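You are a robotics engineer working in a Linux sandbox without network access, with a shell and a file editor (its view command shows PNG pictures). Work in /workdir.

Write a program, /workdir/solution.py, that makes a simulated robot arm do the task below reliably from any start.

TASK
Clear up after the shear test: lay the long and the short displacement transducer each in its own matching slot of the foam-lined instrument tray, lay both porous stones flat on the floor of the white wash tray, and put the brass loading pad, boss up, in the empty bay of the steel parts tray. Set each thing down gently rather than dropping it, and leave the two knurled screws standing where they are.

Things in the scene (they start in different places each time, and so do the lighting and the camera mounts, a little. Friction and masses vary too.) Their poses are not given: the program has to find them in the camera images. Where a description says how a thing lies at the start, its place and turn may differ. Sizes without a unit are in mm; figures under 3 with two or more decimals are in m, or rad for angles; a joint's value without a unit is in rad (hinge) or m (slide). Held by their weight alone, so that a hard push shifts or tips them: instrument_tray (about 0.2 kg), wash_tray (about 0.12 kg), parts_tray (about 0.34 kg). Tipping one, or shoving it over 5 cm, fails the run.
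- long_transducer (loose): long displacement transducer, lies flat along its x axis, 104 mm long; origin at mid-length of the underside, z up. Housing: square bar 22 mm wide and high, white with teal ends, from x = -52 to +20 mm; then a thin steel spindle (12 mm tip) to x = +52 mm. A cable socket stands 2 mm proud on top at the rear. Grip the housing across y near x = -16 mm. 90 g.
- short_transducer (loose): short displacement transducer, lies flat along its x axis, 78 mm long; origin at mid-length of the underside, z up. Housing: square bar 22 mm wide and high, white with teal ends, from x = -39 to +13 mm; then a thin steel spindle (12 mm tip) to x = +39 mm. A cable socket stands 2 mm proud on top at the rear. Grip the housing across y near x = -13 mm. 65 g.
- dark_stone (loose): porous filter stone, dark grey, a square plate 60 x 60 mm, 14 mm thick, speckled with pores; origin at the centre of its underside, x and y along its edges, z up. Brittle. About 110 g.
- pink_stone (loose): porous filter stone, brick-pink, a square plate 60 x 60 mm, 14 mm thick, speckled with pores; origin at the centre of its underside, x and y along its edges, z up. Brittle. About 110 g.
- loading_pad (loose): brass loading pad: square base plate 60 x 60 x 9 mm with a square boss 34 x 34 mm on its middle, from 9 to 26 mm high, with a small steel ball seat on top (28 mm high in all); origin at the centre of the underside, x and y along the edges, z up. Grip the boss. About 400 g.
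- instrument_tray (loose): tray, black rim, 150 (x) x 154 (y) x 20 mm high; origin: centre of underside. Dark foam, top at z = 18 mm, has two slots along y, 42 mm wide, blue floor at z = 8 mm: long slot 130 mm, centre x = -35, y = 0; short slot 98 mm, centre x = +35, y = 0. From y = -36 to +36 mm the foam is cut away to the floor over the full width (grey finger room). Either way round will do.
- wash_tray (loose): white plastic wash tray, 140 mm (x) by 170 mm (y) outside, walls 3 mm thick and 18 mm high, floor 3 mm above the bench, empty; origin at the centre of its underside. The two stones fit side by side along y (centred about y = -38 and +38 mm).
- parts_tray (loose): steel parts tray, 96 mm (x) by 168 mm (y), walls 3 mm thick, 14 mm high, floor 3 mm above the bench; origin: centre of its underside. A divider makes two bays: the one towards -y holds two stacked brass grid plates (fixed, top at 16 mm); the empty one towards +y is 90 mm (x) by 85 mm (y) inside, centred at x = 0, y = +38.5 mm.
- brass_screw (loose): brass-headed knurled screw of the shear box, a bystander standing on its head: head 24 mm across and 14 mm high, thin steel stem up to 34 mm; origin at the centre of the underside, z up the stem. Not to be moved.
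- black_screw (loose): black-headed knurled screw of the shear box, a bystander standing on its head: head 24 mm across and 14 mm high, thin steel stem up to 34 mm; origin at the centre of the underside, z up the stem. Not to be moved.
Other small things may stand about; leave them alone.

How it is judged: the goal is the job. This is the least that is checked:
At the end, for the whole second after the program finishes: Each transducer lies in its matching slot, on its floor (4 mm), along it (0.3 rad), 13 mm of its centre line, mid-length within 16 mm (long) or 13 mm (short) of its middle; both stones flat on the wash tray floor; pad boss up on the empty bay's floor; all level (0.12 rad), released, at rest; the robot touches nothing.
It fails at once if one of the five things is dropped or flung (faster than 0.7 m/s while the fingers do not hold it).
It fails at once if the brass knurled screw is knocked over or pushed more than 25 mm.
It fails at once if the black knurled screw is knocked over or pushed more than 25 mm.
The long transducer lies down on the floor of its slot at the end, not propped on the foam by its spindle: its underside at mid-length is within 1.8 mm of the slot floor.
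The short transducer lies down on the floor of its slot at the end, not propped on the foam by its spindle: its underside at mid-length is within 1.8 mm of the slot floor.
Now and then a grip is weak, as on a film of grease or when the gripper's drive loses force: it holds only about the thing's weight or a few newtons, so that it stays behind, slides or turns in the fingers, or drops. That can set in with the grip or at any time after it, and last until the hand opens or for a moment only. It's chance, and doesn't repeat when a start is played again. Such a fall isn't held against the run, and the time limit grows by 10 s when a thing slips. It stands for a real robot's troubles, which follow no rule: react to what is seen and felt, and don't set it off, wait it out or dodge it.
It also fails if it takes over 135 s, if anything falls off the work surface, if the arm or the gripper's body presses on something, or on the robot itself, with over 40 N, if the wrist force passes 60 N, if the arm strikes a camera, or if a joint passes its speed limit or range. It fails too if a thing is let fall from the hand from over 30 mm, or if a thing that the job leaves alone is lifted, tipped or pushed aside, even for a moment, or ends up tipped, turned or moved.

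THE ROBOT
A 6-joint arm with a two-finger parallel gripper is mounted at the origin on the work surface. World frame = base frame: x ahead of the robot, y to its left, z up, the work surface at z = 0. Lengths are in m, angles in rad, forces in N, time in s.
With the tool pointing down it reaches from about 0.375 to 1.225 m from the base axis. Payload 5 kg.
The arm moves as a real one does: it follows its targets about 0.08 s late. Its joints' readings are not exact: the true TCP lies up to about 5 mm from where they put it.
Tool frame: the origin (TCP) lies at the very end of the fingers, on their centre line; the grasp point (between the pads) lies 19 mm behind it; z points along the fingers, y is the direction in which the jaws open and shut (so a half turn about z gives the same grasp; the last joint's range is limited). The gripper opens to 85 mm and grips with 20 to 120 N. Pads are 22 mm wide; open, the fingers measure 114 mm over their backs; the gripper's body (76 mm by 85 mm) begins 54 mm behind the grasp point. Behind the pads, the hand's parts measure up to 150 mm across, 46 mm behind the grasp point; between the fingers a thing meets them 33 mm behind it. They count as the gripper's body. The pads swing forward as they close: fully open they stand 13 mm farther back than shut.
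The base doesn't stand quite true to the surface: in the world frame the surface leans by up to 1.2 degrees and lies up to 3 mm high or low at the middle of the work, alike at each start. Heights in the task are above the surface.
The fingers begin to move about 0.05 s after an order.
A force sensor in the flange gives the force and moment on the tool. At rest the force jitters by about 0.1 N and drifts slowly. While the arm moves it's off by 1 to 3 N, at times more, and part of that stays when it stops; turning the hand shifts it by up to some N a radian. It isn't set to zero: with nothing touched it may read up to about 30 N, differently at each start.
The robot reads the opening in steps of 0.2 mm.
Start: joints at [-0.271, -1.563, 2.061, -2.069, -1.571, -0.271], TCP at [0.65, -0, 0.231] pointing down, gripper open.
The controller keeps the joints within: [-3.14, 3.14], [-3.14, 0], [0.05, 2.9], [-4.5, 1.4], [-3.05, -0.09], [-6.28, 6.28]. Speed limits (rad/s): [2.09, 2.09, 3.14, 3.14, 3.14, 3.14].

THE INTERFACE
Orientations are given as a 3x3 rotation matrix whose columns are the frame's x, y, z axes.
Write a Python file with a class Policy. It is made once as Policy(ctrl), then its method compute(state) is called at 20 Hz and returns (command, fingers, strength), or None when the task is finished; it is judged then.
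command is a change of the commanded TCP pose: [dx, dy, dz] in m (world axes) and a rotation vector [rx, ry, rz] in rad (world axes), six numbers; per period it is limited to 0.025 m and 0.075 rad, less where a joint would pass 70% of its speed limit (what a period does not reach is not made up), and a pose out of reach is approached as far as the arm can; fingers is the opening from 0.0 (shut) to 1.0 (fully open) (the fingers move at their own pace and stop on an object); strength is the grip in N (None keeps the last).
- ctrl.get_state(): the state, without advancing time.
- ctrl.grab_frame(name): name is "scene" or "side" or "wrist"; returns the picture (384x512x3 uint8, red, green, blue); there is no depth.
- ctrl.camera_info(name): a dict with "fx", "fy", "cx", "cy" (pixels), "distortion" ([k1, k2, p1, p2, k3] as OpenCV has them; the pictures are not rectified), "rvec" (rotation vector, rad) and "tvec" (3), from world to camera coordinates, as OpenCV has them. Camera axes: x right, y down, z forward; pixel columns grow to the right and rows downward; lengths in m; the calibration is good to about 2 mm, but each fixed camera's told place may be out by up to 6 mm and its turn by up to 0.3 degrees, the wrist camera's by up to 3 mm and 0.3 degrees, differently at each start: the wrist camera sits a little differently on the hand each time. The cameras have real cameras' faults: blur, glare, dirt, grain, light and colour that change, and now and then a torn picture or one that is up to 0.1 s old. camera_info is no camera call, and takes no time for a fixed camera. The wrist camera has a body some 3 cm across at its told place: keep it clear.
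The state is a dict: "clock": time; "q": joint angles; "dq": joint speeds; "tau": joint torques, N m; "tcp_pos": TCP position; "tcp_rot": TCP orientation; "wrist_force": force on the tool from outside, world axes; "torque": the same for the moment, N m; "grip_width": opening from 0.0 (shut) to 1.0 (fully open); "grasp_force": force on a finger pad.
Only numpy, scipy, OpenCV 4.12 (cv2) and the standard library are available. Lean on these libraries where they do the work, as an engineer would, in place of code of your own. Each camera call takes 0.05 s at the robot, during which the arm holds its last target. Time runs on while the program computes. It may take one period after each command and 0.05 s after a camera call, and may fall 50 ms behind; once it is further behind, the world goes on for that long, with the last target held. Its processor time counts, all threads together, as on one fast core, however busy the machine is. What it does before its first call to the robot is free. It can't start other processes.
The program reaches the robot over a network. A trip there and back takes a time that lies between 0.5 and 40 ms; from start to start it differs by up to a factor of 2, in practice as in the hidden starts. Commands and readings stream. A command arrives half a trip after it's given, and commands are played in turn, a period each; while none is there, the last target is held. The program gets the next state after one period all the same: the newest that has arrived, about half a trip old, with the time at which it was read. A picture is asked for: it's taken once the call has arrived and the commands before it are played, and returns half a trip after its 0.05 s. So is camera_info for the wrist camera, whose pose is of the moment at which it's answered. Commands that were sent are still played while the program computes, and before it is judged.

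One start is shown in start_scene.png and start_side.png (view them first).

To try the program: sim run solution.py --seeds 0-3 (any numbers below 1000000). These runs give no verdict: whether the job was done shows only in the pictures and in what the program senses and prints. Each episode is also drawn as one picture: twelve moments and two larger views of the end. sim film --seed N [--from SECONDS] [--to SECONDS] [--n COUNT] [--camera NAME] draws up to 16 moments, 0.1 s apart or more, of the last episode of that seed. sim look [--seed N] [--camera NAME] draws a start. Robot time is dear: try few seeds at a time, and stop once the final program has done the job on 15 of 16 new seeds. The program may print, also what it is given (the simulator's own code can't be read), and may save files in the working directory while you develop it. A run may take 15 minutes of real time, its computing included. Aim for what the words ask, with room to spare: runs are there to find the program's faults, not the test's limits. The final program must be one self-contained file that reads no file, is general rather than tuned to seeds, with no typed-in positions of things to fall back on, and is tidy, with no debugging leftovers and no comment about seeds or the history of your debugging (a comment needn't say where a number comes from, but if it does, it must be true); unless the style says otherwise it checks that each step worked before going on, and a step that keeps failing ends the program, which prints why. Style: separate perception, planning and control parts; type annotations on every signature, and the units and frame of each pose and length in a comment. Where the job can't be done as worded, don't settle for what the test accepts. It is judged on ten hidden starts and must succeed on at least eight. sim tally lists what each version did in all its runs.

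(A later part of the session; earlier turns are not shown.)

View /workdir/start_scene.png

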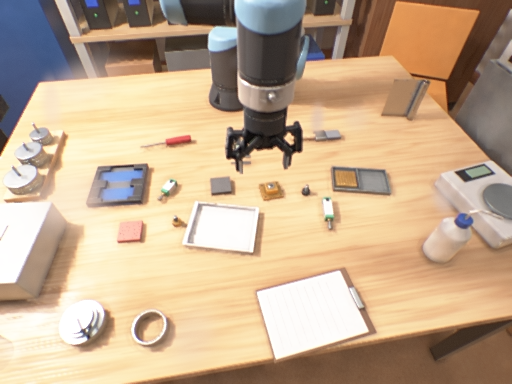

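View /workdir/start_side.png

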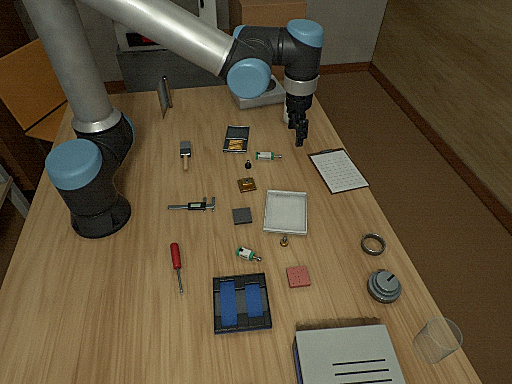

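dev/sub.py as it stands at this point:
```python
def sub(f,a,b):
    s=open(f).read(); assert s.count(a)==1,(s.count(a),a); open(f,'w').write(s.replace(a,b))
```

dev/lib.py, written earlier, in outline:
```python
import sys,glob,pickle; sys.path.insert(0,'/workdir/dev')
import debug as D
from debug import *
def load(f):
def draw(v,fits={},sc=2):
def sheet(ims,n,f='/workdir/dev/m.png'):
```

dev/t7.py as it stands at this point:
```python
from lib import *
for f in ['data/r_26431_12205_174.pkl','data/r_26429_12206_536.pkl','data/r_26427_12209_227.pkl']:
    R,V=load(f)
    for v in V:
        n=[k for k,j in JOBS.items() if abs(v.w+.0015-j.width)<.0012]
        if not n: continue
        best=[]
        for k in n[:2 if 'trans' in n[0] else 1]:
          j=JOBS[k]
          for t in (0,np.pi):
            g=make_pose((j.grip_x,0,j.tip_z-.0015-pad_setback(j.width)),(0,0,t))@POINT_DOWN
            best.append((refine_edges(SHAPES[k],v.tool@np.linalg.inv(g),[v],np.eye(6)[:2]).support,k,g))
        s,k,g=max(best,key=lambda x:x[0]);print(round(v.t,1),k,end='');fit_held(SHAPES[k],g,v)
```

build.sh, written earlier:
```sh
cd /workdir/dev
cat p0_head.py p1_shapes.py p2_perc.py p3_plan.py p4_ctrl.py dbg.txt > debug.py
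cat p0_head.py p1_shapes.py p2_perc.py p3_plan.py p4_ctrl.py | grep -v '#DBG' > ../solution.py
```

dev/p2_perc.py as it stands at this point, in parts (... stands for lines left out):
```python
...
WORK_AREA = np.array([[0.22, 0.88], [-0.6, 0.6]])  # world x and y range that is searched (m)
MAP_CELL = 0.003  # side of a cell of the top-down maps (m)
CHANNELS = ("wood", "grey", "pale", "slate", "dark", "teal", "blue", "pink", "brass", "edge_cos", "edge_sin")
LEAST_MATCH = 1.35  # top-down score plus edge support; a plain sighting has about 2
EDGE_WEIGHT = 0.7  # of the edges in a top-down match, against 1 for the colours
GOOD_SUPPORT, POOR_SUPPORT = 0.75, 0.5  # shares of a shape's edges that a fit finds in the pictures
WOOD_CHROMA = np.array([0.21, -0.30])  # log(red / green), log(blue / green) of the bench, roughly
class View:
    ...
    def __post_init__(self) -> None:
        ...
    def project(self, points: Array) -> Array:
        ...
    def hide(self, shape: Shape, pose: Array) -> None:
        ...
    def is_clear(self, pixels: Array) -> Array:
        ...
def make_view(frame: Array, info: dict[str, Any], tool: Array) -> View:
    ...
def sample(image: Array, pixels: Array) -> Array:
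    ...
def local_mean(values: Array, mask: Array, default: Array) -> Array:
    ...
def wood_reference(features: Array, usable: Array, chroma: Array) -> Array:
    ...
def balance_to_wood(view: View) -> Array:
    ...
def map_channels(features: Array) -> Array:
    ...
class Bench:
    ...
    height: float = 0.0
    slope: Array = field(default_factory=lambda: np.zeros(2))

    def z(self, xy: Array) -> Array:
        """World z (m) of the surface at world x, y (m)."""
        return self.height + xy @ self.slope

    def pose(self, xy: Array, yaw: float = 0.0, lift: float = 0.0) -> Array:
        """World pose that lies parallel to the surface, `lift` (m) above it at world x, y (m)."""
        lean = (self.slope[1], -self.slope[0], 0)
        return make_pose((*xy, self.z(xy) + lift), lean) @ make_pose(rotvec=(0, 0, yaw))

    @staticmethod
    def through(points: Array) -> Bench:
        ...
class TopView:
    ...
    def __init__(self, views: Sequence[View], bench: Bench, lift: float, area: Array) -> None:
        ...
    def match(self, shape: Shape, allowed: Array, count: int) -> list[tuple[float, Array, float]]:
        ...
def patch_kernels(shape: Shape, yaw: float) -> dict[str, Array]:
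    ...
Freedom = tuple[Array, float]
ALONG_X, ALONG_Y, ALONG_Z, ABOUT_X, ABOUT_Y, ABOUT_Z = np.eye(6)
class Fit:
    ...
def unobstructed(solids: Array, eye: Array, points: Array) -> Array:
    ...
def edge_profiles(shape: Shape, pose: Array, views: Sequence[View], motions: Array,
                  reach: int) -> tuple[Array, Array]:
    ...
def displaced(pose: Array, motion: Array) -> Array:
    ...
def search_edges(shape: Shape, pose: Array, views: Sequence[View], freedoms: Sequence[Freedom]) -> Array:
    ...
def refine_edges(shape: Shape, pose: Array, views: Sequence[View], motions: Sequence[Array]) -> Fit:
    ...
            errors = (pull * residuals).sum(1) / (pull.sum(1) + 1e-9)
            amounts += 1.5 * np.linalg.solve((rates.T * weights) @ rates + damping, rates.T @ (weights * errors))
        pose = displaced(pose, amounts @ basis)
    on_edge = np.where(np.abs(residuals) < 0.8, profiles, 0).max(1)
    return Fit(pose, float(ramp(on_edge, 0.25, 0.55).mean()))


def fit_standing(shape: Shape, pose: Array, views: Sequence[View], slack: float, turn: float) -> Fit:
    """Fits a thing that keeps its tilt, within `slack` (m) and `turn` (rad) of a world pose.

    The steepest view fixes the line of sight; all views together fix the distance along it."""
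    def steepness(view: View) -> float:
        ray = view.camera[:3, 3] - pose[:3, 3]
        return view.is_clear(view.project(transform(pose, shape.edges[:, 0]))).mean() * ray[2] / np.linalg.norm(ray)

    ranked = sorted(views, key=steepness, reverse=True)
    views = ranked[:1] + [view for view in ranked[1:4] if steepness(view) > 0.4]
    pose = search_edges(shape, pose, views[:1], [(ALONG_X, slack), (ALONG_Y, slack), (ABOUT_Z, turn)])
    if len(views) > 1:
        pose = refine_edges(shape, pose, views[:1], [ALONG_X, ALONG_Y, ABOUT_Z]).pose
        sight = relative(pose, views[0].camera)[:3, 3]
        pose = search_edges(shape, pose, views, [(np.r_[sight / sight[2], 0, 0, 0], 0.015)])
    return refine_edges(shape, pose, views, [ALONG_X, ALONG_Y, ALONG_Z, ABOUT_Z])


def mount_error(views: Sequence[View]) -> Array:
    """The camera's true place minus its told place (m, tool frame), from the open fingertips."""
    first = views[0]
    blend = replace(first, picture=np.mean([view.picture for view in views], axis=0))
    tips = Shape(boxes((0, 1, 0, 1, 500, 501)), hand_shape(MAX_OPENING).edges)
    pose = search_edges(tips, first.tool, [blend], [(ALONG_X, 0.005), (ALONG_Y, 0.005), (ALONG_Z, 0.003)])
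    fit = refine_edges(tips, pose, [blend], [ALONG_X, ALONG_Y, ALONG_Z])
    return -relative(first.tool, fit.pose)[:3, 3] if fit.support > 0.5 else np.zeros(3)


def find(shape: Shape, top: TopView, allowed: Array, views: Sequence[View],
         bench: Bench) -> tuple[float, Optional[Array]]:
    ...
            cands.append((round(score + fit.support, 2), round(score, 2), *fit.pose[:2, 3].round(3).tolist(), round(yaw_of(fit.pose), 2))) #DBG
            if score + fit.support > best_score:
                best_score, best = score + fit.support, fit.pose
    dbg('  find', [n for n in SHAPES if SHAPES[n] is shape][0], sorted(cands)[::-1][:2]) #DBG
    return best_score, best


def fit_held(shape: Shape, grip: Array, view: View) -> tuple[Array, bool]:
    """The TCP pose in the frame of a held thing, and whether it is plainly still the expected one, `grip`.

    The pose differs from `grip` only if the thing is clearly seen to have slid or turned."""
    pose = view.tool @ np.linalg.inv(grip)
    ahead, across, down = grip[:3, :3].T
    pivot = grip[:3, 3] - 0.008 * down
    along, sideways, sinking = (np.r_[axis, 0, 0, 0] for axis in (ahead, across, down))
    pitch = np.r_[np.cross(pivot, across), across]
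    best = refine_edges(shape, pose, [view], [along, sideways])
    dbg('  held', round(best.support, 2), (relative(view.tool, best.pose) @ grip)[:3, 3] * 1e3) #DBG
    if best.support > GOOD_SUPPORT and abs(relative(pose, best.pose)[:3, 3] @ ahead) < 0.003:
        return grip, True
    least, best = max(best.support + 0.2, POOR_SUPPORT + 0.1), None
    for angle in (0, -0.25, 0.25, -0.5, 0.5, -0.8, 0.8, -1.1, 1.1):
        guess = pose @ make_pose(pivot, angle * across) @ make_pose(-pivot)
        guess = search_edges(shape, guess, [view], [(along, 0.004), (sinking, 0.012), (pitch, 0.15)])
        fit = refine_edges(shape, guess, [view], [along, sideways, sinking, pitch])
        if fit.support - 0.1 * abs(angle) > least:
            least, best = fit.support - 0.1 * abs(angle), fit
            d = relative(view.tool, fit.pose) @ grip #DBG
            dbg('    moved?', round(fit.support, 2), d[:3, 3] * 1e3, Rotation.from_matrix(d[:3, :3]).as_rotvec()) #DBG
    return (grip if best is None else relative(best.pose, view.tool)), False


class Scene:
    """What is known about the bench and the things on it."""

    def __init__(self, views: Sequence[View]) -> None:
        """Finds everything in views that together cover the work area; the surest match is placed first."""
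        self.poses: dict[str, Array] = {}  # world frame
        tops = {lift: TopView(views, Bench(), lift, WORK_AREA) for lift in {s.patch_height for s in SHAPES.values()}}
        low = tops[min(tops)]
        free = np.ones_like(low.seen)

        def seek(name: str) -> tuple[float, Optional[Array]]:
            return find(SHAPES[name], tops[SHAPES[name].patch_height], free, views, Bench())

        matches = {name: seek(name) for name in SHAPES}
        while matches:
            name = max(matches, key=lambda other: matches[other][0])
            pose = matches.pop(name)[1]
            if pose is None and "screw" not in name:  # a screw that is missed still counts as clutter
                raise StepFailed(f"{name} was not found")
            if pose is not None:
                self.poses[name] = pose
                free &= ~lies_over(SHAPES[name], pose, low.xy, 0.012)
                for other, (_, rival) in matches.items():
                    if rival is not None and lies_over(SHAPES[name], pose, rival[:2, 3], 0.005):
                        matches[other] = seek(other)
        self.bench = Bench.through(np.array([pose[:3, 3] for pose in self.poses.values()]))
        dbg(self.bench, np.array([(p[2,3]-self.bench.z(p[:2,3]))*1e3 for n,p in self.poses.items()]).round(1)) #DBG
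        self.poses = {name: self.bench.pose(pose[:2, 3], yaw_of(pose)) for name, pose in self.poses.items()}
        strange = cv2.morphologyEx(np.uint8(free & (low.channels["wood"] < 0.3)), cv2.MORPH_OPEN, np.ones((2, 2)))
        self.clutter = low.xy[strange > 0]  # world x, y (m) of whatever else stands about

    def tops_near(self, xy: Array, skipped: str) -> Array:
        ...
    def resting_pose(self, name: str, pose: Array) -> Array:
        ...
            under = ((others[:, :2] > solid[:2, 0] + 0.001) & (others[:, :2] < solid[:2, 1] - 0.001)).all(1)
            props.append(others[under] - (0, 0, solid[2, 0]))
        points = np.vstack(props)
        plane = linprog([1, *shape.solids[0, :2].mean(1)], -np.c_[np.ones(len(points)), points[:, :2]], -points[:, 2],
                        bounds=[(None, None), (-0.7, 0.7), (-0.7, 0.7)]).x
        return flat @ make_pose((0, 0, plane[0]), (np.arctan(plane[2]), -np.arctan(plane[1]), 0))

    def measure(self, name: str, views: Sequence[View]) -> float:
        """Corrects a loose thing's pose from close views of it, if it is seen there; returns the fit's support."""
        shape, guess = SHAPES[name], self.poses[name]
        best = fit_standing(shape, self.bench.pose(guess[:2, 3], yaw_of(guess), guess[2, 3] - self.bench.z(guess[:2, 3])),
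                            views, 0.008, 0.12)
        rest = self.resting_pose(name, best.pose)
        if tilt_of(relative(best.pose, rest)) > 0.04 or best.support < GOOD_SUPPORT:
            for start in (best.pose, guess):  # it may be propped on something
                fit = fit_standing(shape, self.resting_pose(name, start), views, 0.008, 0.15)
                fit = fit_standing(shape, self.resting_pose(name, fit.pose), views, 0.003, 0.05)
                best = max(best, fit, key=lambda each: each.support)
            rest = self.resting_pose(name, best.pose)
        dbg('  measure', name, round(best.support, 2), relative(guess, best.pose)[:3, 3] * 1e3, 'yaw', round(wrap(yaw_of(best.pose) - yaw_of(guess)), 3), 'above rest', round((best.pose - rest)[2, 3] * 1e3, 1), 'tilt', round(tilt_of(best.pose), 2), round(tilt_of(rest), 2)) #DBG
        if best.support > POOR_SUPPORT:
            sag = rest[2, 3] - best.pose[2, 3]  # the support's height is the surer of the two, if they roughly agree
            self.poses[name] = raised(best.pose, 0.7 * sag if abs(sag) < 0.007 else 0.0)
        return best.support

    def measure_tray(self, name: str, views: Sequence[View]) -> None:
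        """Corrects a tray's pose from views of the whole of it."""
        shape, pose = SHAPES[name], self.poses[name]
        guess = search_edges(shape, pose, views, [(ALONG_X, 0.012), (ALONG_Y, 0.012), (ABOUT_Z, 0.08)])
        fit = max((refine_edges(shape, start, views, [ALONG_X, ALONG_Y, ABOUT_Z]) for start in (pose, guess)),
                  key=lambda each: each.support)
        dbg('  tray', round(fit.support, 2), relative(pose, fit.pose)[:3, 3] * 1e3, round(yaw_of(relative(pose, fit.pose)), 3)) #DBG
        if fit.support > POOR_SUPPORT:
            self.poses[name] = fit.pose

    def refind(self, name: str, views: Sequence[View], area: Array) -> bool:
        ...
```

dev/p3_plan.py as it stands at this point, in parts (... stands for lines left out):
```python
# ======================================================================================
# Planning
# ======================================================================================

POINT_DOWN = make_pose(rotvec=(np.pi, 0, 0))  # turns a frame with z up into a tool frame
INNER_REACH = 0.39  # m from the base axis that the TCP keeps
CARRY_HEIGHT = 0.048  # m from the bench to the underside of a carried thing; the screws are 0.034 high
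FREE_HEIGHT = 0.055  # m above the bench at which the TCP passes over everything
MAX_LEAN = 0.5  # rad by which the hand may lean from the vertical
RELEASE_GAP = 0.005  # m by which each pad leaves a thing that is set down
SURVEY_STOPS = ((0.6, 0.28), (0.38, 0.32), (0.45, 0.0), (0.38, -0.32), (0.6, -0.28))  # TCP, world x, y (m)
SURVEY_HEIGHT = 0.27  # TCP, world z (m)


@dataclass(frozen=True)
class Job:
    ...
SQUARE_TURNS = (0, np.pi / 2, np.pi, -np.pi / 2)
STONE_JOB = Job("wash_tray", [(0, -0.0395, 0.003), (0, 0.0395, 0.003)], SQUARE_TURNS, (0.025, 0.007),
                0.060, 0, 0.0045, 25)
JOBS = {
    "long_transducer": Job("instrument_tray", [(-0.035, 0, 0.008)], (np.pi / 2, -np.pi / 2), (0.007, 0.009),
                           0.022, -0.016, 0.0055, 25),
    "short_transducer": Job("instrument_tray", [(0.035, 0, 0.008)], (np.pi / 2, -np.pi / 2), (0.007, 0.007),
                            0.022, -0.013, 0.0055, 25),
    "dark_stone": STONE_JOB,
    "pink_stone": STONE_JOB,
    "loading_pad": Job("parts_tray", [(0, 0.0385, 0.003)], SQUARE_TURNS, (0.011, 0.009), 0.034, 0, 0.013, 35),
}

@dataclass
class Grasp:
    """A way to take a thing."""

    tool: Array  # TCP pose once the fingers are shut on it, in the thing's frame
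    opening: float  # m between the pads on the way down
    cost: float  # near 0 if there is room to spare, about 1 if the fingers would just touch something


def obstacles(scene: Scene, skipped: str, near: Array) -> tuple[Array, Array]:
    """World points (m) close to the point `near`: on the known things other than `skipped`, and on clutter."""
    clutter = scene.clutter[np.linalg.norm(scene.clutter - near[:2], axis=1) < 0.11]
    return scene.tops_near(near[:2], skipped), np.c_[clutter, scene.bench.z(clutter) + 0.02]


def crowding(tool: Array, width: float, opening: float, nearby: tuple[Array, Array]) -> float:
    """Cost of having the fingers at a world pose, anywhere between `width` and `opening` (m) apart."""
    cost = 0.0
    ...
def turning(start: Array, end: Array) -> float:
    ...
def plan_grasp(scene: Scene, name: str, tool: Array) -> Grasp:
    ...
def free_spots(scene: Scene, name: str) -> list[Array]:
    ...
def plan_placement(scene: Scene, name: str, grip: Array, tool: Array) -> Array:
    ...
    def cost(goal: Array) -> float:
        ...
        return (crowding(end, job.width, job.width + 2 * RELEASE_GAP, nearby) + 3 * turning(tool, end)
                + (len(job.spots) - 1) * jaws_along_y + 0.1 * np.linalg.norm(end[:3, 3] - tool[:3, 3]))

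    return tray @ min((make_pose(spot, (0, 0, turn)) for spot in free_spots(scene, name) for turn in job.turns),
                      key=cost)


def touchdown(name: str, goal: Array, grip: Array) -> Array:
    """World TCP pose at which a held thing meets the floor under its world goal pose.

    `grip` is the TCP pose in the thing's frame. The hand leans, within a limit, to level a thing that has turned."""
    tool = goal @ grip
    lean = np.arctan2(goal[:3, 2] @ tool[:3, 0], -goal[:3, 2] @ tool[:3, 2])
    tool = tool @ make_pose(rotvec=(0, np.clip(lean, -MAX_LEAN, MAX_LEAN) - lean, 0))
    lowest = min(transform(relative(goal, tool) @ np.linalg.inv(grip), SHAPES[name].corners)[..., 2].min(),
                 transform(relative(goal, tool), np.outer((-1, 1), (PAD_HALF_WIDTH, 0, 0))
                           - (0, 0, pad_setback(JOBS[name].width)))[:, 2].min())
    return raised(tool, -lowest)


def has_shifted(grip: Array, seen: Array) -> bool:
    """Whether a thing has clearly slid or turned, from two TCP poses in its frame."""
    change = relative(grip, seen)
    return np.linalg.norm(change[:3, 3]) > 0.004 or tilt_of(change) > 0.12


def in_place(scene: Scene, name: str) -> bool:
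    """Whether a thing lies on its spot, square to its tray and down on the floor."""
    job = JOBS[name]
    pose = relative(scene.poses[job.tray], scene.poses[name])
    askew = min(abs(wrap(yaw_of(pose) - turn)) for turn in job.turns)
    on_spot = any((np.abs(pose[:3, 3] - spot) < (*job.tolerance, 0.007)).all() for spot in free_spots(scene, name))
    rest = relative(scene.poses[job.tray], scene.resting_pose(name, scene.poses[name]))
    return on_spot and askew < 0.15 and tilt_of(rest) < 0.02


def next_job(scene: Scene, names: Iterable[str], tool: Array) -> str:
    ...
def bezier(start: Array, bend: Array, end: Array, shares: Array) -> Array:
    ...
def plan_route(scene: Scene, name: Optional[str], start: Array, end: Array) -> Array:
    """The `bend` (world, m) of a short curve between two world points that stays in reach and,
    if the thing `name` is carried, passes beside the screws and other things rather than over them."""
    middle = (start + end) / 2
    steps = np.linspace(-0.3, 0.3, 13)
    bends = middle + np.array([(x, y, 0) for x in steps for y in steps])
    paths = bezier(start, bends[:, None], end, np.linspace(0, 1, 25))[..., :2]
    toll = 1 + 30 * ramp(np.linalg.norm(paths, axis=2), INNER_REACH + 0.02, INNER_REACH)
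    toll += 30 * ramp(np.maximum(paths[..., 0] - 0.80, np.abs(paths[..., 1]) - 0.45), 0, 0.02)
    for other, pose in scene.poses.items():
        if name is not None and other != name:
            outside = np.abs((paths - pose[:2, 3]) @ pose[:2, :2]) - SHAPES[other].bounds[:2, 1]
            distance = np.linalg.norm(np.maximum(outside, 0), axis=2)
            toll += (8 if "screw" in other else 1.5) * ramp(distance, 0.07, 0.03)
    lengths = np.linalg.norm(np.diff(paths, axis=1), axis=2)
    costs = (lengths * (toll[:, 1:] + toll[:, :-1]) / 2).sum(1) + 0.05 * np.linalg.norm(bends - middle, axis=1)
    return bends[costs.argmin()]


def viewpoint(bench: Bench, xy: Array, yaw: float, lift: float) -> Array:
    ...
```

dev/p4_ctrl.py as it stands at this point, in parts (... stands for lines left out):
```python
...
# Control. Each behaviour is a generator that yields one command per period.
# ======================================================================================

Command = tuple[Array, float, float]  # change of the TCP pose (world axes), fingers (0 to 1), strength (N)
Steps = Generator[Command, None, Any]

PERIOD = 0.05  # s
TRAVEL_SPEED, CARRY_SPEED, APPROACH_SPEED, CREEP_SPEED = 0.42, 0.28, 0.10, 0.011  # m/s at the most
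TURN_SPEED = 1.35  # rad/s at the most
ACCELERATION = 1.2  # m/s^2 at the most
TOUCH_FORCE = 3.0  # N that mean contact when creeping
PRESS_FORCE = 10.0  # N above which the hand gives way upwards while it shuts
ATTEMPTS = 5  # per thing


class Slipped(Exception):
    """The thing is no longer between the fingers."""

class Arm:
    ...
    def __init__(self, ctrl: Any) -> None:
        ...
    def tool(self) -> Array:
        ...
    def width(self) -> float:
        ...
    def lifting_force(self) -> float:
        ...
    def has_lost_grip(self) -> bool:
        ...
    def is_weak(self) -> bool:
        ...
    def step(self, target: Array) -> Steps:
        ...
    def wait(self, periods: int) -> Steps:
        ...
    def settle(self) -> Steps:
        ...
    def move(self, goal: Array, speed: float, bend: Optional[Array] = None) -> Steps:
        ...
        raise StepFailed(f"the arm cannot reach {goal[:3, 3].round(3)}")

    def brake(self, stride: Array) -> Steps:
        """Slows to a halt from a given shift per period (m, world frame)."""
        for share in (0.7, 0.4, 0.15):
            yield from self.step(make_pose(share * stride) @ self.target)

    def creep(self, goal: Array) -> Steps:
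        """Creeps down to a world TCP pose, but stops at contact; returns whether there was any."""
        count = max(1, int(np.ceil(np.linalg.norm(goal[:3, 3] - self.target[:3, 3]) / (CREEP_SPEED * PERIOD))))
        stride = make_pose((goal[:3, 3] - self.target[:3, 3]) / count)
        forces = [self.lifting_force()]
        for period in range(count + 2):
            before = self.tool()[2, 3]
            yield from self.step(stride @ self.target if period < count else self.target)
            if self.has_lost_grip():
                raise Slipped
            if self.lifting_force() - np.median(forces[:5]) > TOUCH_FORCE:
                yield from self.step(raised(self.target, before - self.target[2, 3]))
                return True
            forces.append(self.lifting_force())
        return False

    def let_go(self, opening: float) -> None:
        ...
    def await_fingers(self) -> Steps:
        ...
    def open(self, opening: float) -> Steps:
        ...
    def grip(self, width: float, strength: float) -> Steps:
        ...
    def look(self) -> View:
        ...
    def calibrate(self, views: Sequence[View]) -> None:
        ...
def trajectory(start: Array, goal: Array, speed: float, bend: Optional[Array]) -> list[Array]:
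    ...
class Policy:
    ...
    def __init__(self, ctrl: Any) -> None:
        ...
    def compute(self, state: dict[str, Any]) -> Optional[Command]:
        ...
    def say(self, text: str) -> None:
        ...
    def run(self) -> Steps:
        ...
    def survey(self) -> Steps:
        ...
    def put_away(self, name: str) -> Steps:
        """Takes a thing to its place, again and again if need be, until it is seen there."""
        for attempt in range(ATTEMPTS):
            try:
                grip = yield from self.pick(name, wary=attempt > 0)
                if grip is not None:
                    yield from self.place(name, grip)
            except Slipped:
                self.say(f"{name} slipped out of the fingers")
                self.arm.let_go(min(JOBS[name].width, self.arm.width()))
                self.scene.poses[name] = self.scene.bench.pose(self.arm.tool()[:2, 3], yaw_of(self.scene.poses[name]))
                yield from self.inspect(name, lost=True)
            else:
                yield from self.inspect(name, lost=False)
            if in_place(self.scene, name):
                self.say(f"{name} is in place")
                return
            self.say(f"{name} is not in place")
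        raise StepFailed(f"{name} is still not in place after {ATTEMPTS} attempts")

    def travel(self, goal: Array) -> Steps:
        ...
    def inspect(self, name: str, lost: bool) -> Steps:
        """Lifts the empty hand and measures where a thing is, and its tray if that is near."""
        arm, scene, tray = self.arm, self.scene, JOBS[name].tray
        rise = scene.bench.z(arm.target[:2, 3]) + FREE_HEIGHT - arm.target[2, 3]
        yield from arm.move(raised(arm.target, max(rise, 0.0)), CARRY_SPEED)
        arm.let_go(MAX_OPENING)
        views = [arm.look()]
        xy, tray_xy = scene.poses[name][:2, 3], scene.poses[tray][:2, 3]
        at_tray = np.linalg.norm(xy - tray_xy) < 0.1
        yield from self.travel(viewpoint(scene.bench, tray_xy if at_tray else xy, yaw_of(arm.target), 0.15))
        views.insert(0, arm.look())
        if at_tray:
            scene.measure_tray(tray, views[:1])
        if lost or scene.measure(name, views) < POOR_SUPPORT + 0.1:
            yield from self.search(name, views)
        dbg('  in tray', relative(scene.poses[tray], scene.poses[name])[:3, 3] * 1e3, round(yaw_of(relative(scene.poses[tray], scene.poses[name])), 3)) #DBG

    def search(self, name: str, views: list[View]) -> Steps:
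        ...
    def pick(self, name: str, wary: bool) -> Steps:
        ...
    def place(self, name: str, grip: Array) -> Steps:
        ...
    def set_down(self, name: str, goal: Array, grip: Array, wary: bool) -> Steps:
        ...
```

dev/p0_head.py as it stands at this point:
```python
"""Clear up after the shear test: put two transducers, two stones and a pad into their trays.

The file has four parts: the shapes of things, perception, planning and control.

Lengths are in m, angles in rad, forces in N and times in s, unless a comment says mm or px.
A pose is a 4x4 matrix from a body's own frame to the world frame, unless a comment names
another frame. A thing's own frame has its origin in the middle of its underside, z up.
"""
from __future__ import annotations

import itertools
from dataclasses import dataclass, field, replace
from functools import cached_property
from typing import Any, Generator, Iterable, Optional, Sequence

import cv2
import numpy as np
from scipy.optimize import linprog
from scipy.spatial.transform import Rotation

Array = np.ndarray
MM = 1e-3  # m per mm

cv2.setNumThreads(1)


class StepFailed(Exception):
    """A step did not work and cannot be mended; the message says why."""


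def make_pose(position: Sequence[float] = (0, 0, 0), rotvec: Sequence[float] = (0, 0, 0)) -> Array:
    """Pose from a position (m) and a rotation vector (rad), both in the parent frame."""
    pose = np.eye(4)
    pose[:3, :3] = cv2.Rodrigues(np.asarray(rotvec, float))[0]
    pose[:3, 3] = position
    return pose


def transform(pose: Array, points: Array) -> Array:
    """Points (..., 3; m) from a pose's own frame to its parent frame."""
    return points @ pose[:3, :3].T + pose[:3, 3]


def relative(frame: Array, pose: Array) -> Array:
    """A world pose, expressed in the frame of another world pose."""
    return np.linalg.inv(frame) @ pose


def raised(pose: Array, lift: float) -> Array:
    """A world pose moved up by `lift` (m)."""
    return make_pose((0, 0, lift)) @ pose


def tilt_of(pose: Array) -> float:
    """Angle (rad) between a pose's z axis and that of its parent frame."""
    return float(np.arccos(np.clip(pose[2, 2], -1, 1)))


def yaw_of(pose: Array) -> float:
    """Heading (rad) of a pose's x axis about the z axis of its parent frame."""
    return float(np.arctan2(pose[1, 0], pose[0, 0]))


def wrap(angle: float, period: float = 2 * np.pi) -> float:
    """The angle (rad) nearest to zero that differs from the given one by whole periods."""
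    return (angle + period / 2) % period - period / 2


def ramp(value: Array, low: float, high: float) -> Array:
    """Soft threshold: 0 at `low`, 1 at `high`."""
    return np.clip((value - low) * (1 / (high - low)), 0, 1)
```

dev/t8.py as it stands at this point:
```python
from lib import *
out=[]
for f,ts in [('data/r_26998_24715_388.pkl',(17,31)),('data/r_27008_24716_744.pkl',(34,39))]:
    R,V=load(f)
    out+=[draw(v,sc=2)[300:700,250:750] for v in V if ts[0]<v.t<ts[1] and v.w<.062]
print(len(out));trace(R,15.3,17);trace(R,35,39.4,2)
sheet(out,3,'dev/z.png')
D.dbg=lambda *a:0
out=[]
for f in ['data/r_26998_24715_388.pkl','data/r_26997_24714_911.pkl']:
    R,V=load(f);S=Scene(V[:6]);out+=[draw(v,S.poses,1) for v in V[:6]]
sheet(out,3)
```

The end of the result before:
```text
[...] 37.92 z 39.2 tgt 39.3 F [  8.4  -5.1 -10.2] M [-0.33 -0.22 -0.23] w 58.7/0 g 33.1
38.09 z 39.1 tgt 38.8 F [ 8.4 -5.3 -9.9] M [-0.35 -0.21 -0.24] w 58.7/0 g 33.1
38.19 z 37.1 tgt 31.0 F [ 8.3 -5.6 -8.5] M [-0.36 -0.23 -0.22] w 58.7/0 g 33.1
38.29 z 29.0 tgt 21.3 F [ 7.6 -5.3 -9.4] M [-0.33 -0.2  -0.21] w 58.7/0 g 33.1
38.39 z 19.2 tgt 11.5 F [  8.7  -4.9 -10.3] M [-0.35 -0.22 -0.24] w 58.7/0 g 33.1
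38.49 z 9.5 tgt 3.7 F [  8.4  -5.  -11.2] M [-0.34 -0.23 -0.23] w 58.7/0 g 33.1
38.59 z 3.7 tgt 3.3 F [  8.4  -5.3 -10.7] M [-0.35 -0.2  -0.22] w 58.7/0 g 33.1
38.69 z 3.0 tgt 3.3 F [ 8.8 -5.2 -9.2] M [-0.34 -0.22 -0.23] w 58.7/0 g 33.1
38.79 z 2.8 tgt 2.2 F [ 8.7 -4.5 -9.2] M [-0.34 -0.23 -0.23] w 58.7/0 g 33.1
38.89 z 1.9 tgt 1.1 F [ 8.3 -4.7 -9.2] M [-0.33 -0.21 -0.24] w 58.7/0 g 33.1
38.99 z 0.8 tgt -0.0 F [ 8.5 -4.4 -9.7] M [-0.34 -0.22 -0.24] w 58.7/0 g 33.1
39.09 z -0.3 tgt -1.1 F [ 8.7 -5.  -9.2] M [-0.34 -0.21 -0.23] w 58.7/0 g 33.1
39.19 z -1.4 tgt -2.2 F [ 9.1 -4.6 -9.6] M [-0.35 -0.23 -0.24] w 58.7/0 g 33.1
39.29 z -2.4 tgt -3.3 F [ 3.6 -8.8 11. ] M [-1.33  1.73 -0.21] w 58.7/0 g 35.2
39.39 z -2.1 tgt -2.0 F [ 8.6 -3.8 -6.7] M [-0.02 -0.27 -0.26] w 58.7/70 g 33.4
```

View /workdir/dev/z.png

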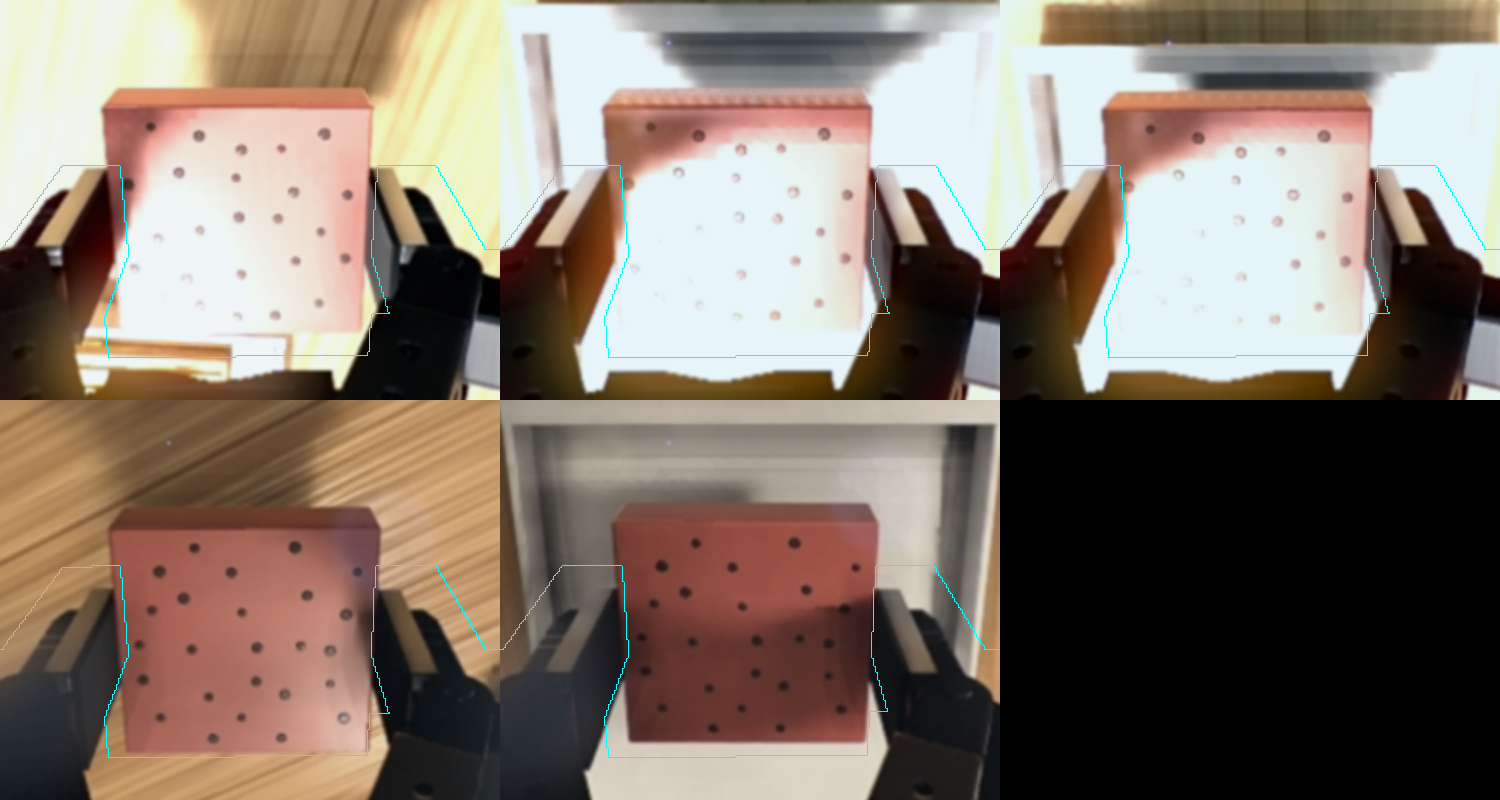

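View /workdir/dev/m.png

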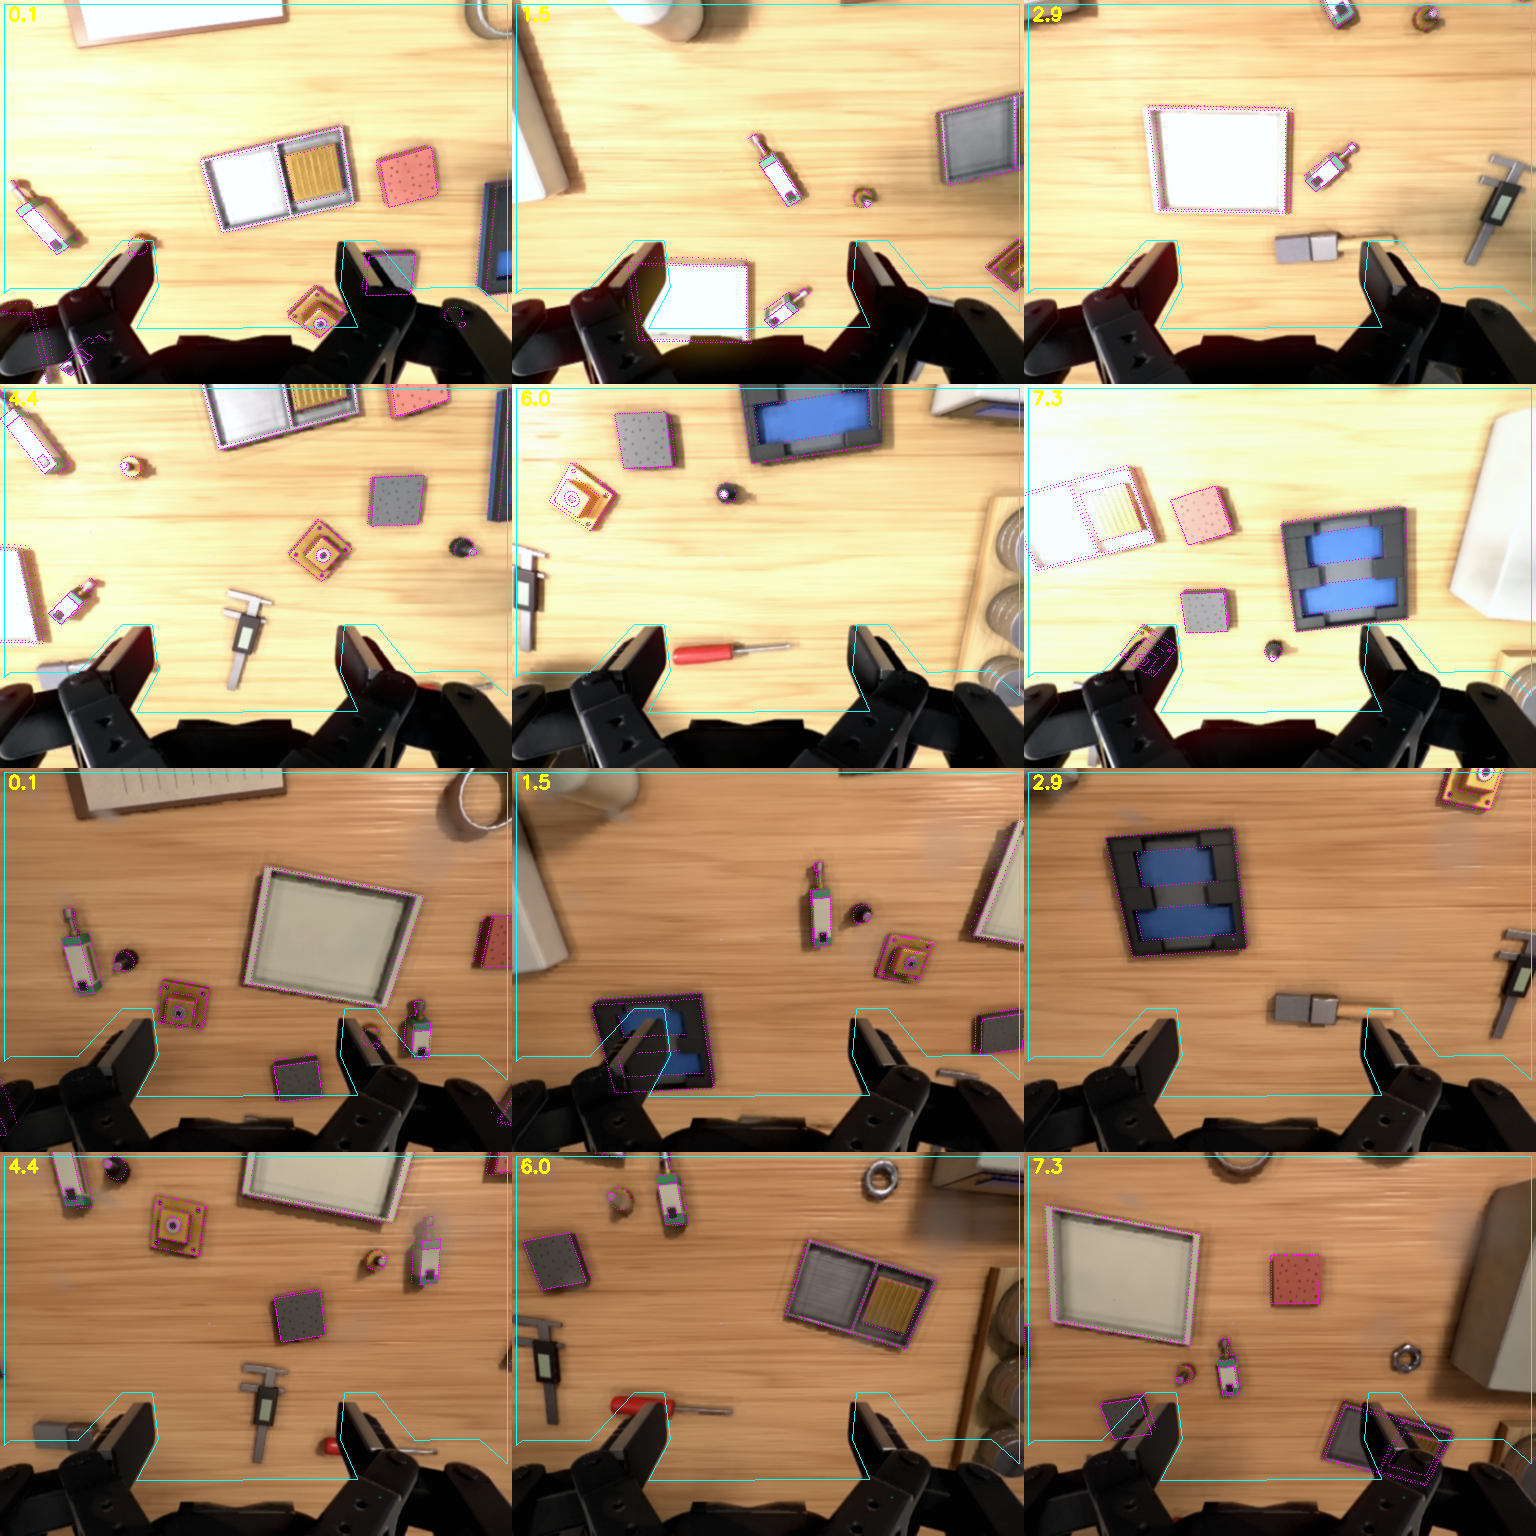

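```bash
cd /workdir/dev; python3 - <<'E'
from sub import sub
def cut(f,a,b,new):
    s=open(f).read();i=s.index(a);j=s.index(b,i) if b else len(s);open(f,'w').write(s[:i]+new+s[j:])
f='p2_perc.py'
cut(f,"def fit_held(","class Scene",'''def has_shifted(shape: Shape, grip: Array, before: View, after: View) -> bool:
    """Whether a held thing has slid or turned between two views; `grip` is the TCP pose in the thing's frame."""
    region = np.zeros_like(before.clear)
    for corners in before.project(transform(before.tool @ np.linalg.inv(grip), shape.corners)):
        cv2.fillConvexPoly(region, cv2.convexHull(corners.round().astype(np.int32)), 1)
    details = []
    for view in (before, after):
        level = cv2.log(view.picture.mean(2))
        details.append(np.uint8(128 + 127 * np.tanh(4 * (level - cv2.GaussianBlur(level, (0, 0), 3)))))
    marks = cv2.goodFeaturesToTrack(details[0], 25, 0.1, 5, mask=cv2.erode(region & before.clear, np.ones((9, 9))))
    if marks is None:
        return False
    moved, tracked, _ = cv2.calcOpticalFlowPyrLK(*details, marks, None, winSize=(13, 13), maxLevel=0)
    still = (np.linalg.norm(moved - marks, axis=2) < 1.5) & (tracked > 0)  # px
    dbg('  held', len(marks), round(still.mean(), 2)) #DBG
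    return bool(still.mean() < 0.4)


''')
cut(f,"def fit_standing(","def mount_error",'''def best_views(shape: Shape, pose: Array, views: Sequence[View]) -> list[View]:
    """The few views that show most of a shape at a world pose from most nearly above, the best first."""
    def merit(view: View) -> float:
        ray = view.camera[:3, 3] - pose[:3, 3]
        return view.is_clear(view.project(transform(pose, shape.edges[:, 0]))).mean() * ray[2] / np.linalg.norm(ray)

    ranked = sorted(views, key=merit, reverse=True)
    return ranked[:1] + [view for view in ranked[1:3] if merit(view) > 0.5]


def fit_sliding(shape: Shape, pose: Array, views: Sequence[View], slack: float, turn: float) -> Fit:
    """Fits a thing that keeps its height and tilt, within `slack` (m) and `turn` (rad) of a world pose."""
    pose = search_edges(shape, pose, views, [(ALONG_X, slack), (ALONG_Y, slack), (ABOUT_Z, turn)])
    return refine_edges(shape, pose, views, [ALONG_X, ALONG_Y, ABOUT_Z])


def fit_standing(shape: Shape, pose: Array, views: Sequence[View], slack: float, turn: float) -> Fit:
    """As `fit_sliding`, but the height is found too.

    The best view fixes the line of sight; all good views together fix the distance along it."""
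    views = best_views(shape, pose, views)
    pose = fit_sliding(shape, pose, views[:1], slack, turn).pose
    if len(views) > 1:
        sight = relative(pose, views[0].camera)[:3, 3]
        pose = search_edges(shape, pose, views, [(np.r_[sight / sight[2], 0, 0, 0], 0.015)])
    return refine_edges(shape, pose, views, [ALONG_X, ALONG_Y, ALONG_Z, ABOUT_Z])


''')
sub(f,"""        self.poses = {name: self.bench.pose(pose[:2, 3], yaw_of(pose)) for name, pose in self.poses.items()}
""","""        for name, pose in self.poses.items():
            self.poses[name] = self.bench.pose(pose[:2, 3], yaw_of(pose))
            if "tray" in name:
                self.measure_tray(name, best_views(SHAPES[name], pose, views)[:1])
""")
sub(f,"""        guess = search_edges(shape, pose, views, [(ALONG_X, 0.012), (ALONG_Y, 0.012), (ABOUT_Z, 0.08)])
        fit = max((refine_edges(shape, start, views, [ALONG_X, ALONG_Y, ABOUT_Z]) for start in (pose, guess)),
                  key=lambda each: each.support)
""","""        fit = max((fit_sliding(shape, pose, views, *reach) for reach in ((0.004, 0.02), (0.014, 0.1))),
                  key=lambda each: each.support)
""")
f='p3_plan.py'
cut(f,"def touchdown(","def in_place(",'''def headroom(name: str) -> float:
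    """How far (m) the hand must be above its grasp for the fingertips to be clear of the thing's top."""
    return SHAPES[name].bounds[2, 1] - JOBS[name].tip_z + 0.002


''')
sub(f,"MAX_LEAN = 0.5  # rad by which the hand may lean from the vertical\n","")
sub(f,"INNER_REACH = 0.39  # m from the base axis that the TCP keeps","INNER_REACH, OUTER_REACH = 0.39, 0.75  # m from the base axis between which routes run")
sub(f,"""    toll = 1 + 30 * ramp(np.linalg.norm(paths, axis=2), INNER_REACH + 0.02, INNER_REACH)
    toll += 30 * ramp(np.maximum(paths[..., 0] - 0.80, np.abs(paths[..., 1]) - 0.45), 0, 0.02)
""","""    radii = np.linalg.norm(paths, axis=2)
    stray = np.maximum.reduce([INNER_REACH + 0.02 - radii, radii - OUTER_REACH, np.abs(paths[..., 1]) - 0.43])
    toll = 1 + 30 * ramp(stray, 0, 0.02)
""")
f='p4_ctrl.py'
cut(f,"    def pick(",None,'''    def approach(self, name: str, wary: bool) -> Steps:
        """Measures a thing closely and brings the open fingers down beside it; returns the Grasp, or None.

        If `wary`, or if room is short, the fingers feel their way down."""
        arm, scene = self.arm, self.scene
        dbg(round(arm.state['clock'], 1), 'pick', name) #DBG
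        grasp, pose = plan_grasp(scene, name, arm.target), scene.poses[name]
        yield from self.travel(viewpoint(scene.bench, pose[:2, 3], yaw_of(pose @ grasp.tool), 0.085))
        views = [arm.look()]
        yield from self.travel(grasp.above(pose, FREE_HEIGHT))
        views.append(arm.look())
        support = scene.measure(name, views)
        if support < POOR_SUPPORT:
            self.say(f"{name} is not where it was seen")
            return None
        grasp, pose = plan_grasp(scene, name, arm.target), scene.poses[name]
        dbg('  grasp', round(grasp.cost, 2), round(grasp.opening, 3), grasp.tool[:2, 3]) #DBG
        arm.let_go(grasp.opening)
        yield from arm.move(grasp.above(pose, FREE_HEIGHT - 0.01), APPROACH_SPEED)
        yield from arm.await_fingers()
        wary = wary or grasp.cost > 0.5 or support < GOOD_SUPPORT
        yield from arm.move(grasp.above(pose, headroom(name) if wary else 0.001), APPROACH_SPEED)
        if (yield from arm.creep(grasp.above(pose, 0.0), FEEL_SPEED, TOUCH_FORCE)):
            self.say(f"the fingers met something beside {name}")
            yield from arm.move(raised(arm.target, 0.002), APPROACH_SPEED)
            if relative(grasp.above(pose, 0.0), arm.target)[2, 3] < 0.007 - headroom(name):
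                return None
        return grasp

    def transfer(self, name: str, grasp: Grasp, may_put_back: bool) -> Steps:
        """Grips a thing, lifts it, carries it to its tray and sets it down, unless the grip is seen to be poor."""
        arm, scene, job, pose = self.arm, self.scene, JOBS[name], self.scene.poses[name]
        if not (yield from arm.grip(job.width, job.strength)):
            self.say(f"no proper grip on {name}: {arm.width() / MM:.0f} mm, {arm.state['grasp_force']:.0f} N")
            yield from arm.open(grasp.opening)
            return
        grip, gripped = relative(pose, arm.target), arm.look()  # TCP pose in the thing's frame
        lift = max(CARRY_HEIGHT, scene.bench.height_of(pose) + 0.035)
        yield from arm.move(scene.bench.pose(pose[:2, 3], yaw_of(pose), lift) @ grip, APPROACH_SPEED)
        if may_put_back and (arm.is_weak() or has_shifted(SHAPES[name], grip, gripped, arm.look())):
            self.say(f"{name} is not held firmly: putting it back")
            yield from self.set_down(name, pose, grip, shifted=True)
            return
        goal = plan_placement(scene, name, grip, arm.target)
        above = raised(goal @ grip, CARRY_HEIGHT - scene.bench.height_of(goal))
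        yield from arm.move(above, CARRY_SPEED, plan_route(scene, name, arm.target[:3, 3], above[:3, 3]))
        shifted = has_shifted(SHAPES[name], grip, gripped, arm.look())
        if shifted:
            self.say(f"{name} has shifted in the fingers")
        yield from self.set_down(name, goal, grip, shifted)

    def set_down(self, name: str, goal: Array, grip: Array, shifted: bool) -> Steps:
        """Lowers the held thing to a world pose until it is felt to land, and lets go.

        `grip` is the TCP pose in the thing's frame. The hand creeps over as much height as the thing could
        have slid. One that has `shifted` may hang askew, so it is pressed hard enough to turn it level."""
        arm, end = self.arm, goal @ grip
        force = LEVELLING_FORCE if shifted else TOUCH_FORCE
        yield from arm.move(raised(end, headroom(name) + (0.015 if shifted else 0.0)), APPROACH_SPEED)
        landed = yield from arm.creep(raised(end, -0.0015), CREEP_SPEED, force)
        if not landed and not (yield from arm.creep(raised(end, -0.02), FEEL_SPEED, TOUCH_FORCE)):
            raise StepFailed(f"found no floor under {name}")
        dbg(round(arm.state['clock'], 1), '  set', round((arm.target[2, 3] - end[2, 3]) * 1e3, 1)) #DBG
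        self.scene.poses[name] = goal
        yield from arm.open(JOBS[name].width + 2 * RELEASE_GAP)
''')
sub(f,"""                grip = yield from self.pick(name, wary=attempt > 0)
                if grip is not None:
                    yield from self.place(name, grip)
""","""                grasp = yield from self.approach(name, wary=not self.scene.lies_on_bench(name))
                if grasp is not None:
                    yield from self.transfer(name, grasp, may_put_back=attempt == 0)
""")
sub(f,"""                self.arm.let_go(min(JOBS[name].width, self.arm.width()))
""","""                self.arm.let_go(self.arm.width())
""")
sub(f,'''    def creep(self, goal: Array) -> Steps:
        """Creeps down to a world TCP pose, but stops at contact; returns whether there was any."""''','''    def creep(self, goal: Array, speed: float, force: float) -> Steps:
        """Creeps down to a world TCP pose, but stops if it meets `force` (N); returns whether it did."""''')
sub(f,"(CREEP_SPEED * PERIOD)","(speed * PERIOD)")
sub(f,"np.median(forces[:5]) > TOUCH_FORCE","np.median(forces[:5]) > force")
sub(f,"TRAVEL_SPEED, CARRY_SPEED, APPROACH_SPEED, CREEP_SPEED = 0.42, 0.28, 0.10, 0.011  # m/s at the most","TRAVEL_SPEED, CARRY_SPEED, APPROACH_SPEED = 0.42, 0.28, 0.10  # m/s at the most\nCREEP_SPEED = 0.012  # m/s at which a held thing may land\nFEEL_SPEED = 0.006  # m/s at which the fingertips, which are stiffer, may meet something")
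sub(f,"PRESS_FORCE =","LEVELLING_FORCE = 10.0  # N on its low edge that turn a thing level between the pads\nPRESS_FORCE =")
sub(f,'''        """Slows to a halt from a given shift per period (m, world frame)."""''','''        """Slows to a halt from a given shift per period (m, world frame); a descent stops at once."""
        stride = np.maximum(stride, (-np.inf, -np.inf, 0))''')
sub(f,"scene.bench.z(arm.target[:2, 3]) + FREE_HEIGHT - arm.target[2, 3]","FREE_HEIGHT - scene.bench.height_of(arm.target)")
f='p3_plan.py'
sub(f,'''would just touch something
''','''would just touch something

    def above(self, pose: Array, distance: float) -> Array:
        """World TCP pose `distance` (m) short of the grasp on a thing at the world pose `pose`."""
        return pose @ raised(self.tool, distance)
''')
sub('p0_head.py','"""A world pose moved up by `lift` (m)."""','"""A pose moved by `lift` (m) along the z axis of its parent frame."""')
f='p2_perc.py'
sub(f,"    def pose(self, xy",'''    def height_of(self, pose: Array) -> float:
        """How far (m) a world pose is above the surface."""
        return float(pose[2, 3] - self.z(pose[:2, 3]))

    def pose(self, xy''')
sub(f,"""        best = fit_standing(shape, self.bench.pose(guess[:2, 3], yaw_of(guess), guess[2, 3] - self.bench.z(guess[:2, 3])),
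                            views, 0.008, 0.12)
""","""        level = self.bench.pose(guess[:2, 3], yaw_of(guess), self.bench.height_of(guess))
        best = fit_standing(shape, level, views, 0.008, 0.12)
""")
sub(f,"    def measure(self",'''    def lies_on_bench(self, name: str) -> bool:
        """Whether a thing is thought to lie on the bare bench."""
        return self.bench.height_of(self.resting_pose(name, self.poses[name])) < 0.001

    def measure(self''')
E
sh build.sh; cd ..; cat > dev/t7.py <<'E'
from lib import *
for f in sorted(glob.glob('data/r_26[49]*'))+['data/r_27008_24716_744.pkl']:
    R,V=load(f)
    for v,v2 in zip(V,V[1:]):
        n=[k for k,j in JOBS.items() if abs(v.w+.0012-j.width)<.0012 and abs(v.w-v2.w)<.001]
        if not n: continue
        best=[]
        for k in n[:2 if 'trans' in n[0] else 1]:
          j=JOBS[k]
          for t in (0,np.pi):
            g=make_pose((j.grip_x,0,j.tip_z-.0015-pad_setback(j.width)),(0,0,t))@POINT_DOWN
            best.append((refine_edges(SHAPES[k],v.tool@np.linalg.inv(g),[v],np.eye(6)[:2]).support,k,g))
        s,k,g=max(best,key=lambda x:x[0]);print(f[-8:],round(v.t,1),k,end='');has_shifted(SHAPES[k],g,v,v2)
E
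python3 dev/t7.py
```

```text
_227.pkl 16.5 dark_stone  held 25 1.0
_227.pkl 27.0 short_transducer  held 10 0.6
_227.pkl 38.6 loading_pad  held 25 0.8
_227.pkl 50.7 long_transducer  held 14 0.79
_227.pkl 62.4 dark_stone  held 25 1.0
_536.pkl 16.2 dark_stone  held 25 1.0
_536.pkl 27.2 short_transducer  held 25 0.52
_536.pkl 39.4 dark_stone  held 25 1.0
_536.pkl 50.6 long_transducer  held 11 0.73
_536.pkl 63.4 loading_pad  held 25 0.48
_174.pkl 15.9 loading_pad  held 25 0.64
_174.pkl 29.6 dark_stone  held 25 1.0
_174.pkl 41.5 short_transducer  held 20 0.75
_174.pkl 53.4 dark_stone  held 25 1.0
_174.pkl 64.3 long_transducer  held 7 1.0
_911.pkl 16.8 dark_stone  held 25 1.0
_911.pkl 27.2 dark_stone  held 25 0.92
_911.pkl 37.5 loading_pad  held 15 0.87
_911.pkl 49.0 short_transducer  held 21 0.71
_911.pkl 62.3 long_transducer  held 22 0.77
_454.pkl 16.8 dark_stone  held 25 1.0
_454.pkl 27.2 loading_pad  held 25 0.64
_454.pkl 38.8 short_transducer  held 18 0.72
_454.pkl 49.5 dark_stone  held 25 1.0
_454.pkl 61.9 long_transducer  held 14 0.79
_388.pkl 17.2 dark_stone  held 25 1.0
_744.pkl 23.9 loading_pad  held 25 0.68
_744.pkl 35.6 dark_stone  held 25 0.04
_744.pkl 46.7 long_transducer  held 7 0.86
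_744.pkl 58.6 short_transducer  held 14 0.86
_744.pkl 69.7 dark_stone  held 25 0.92
```

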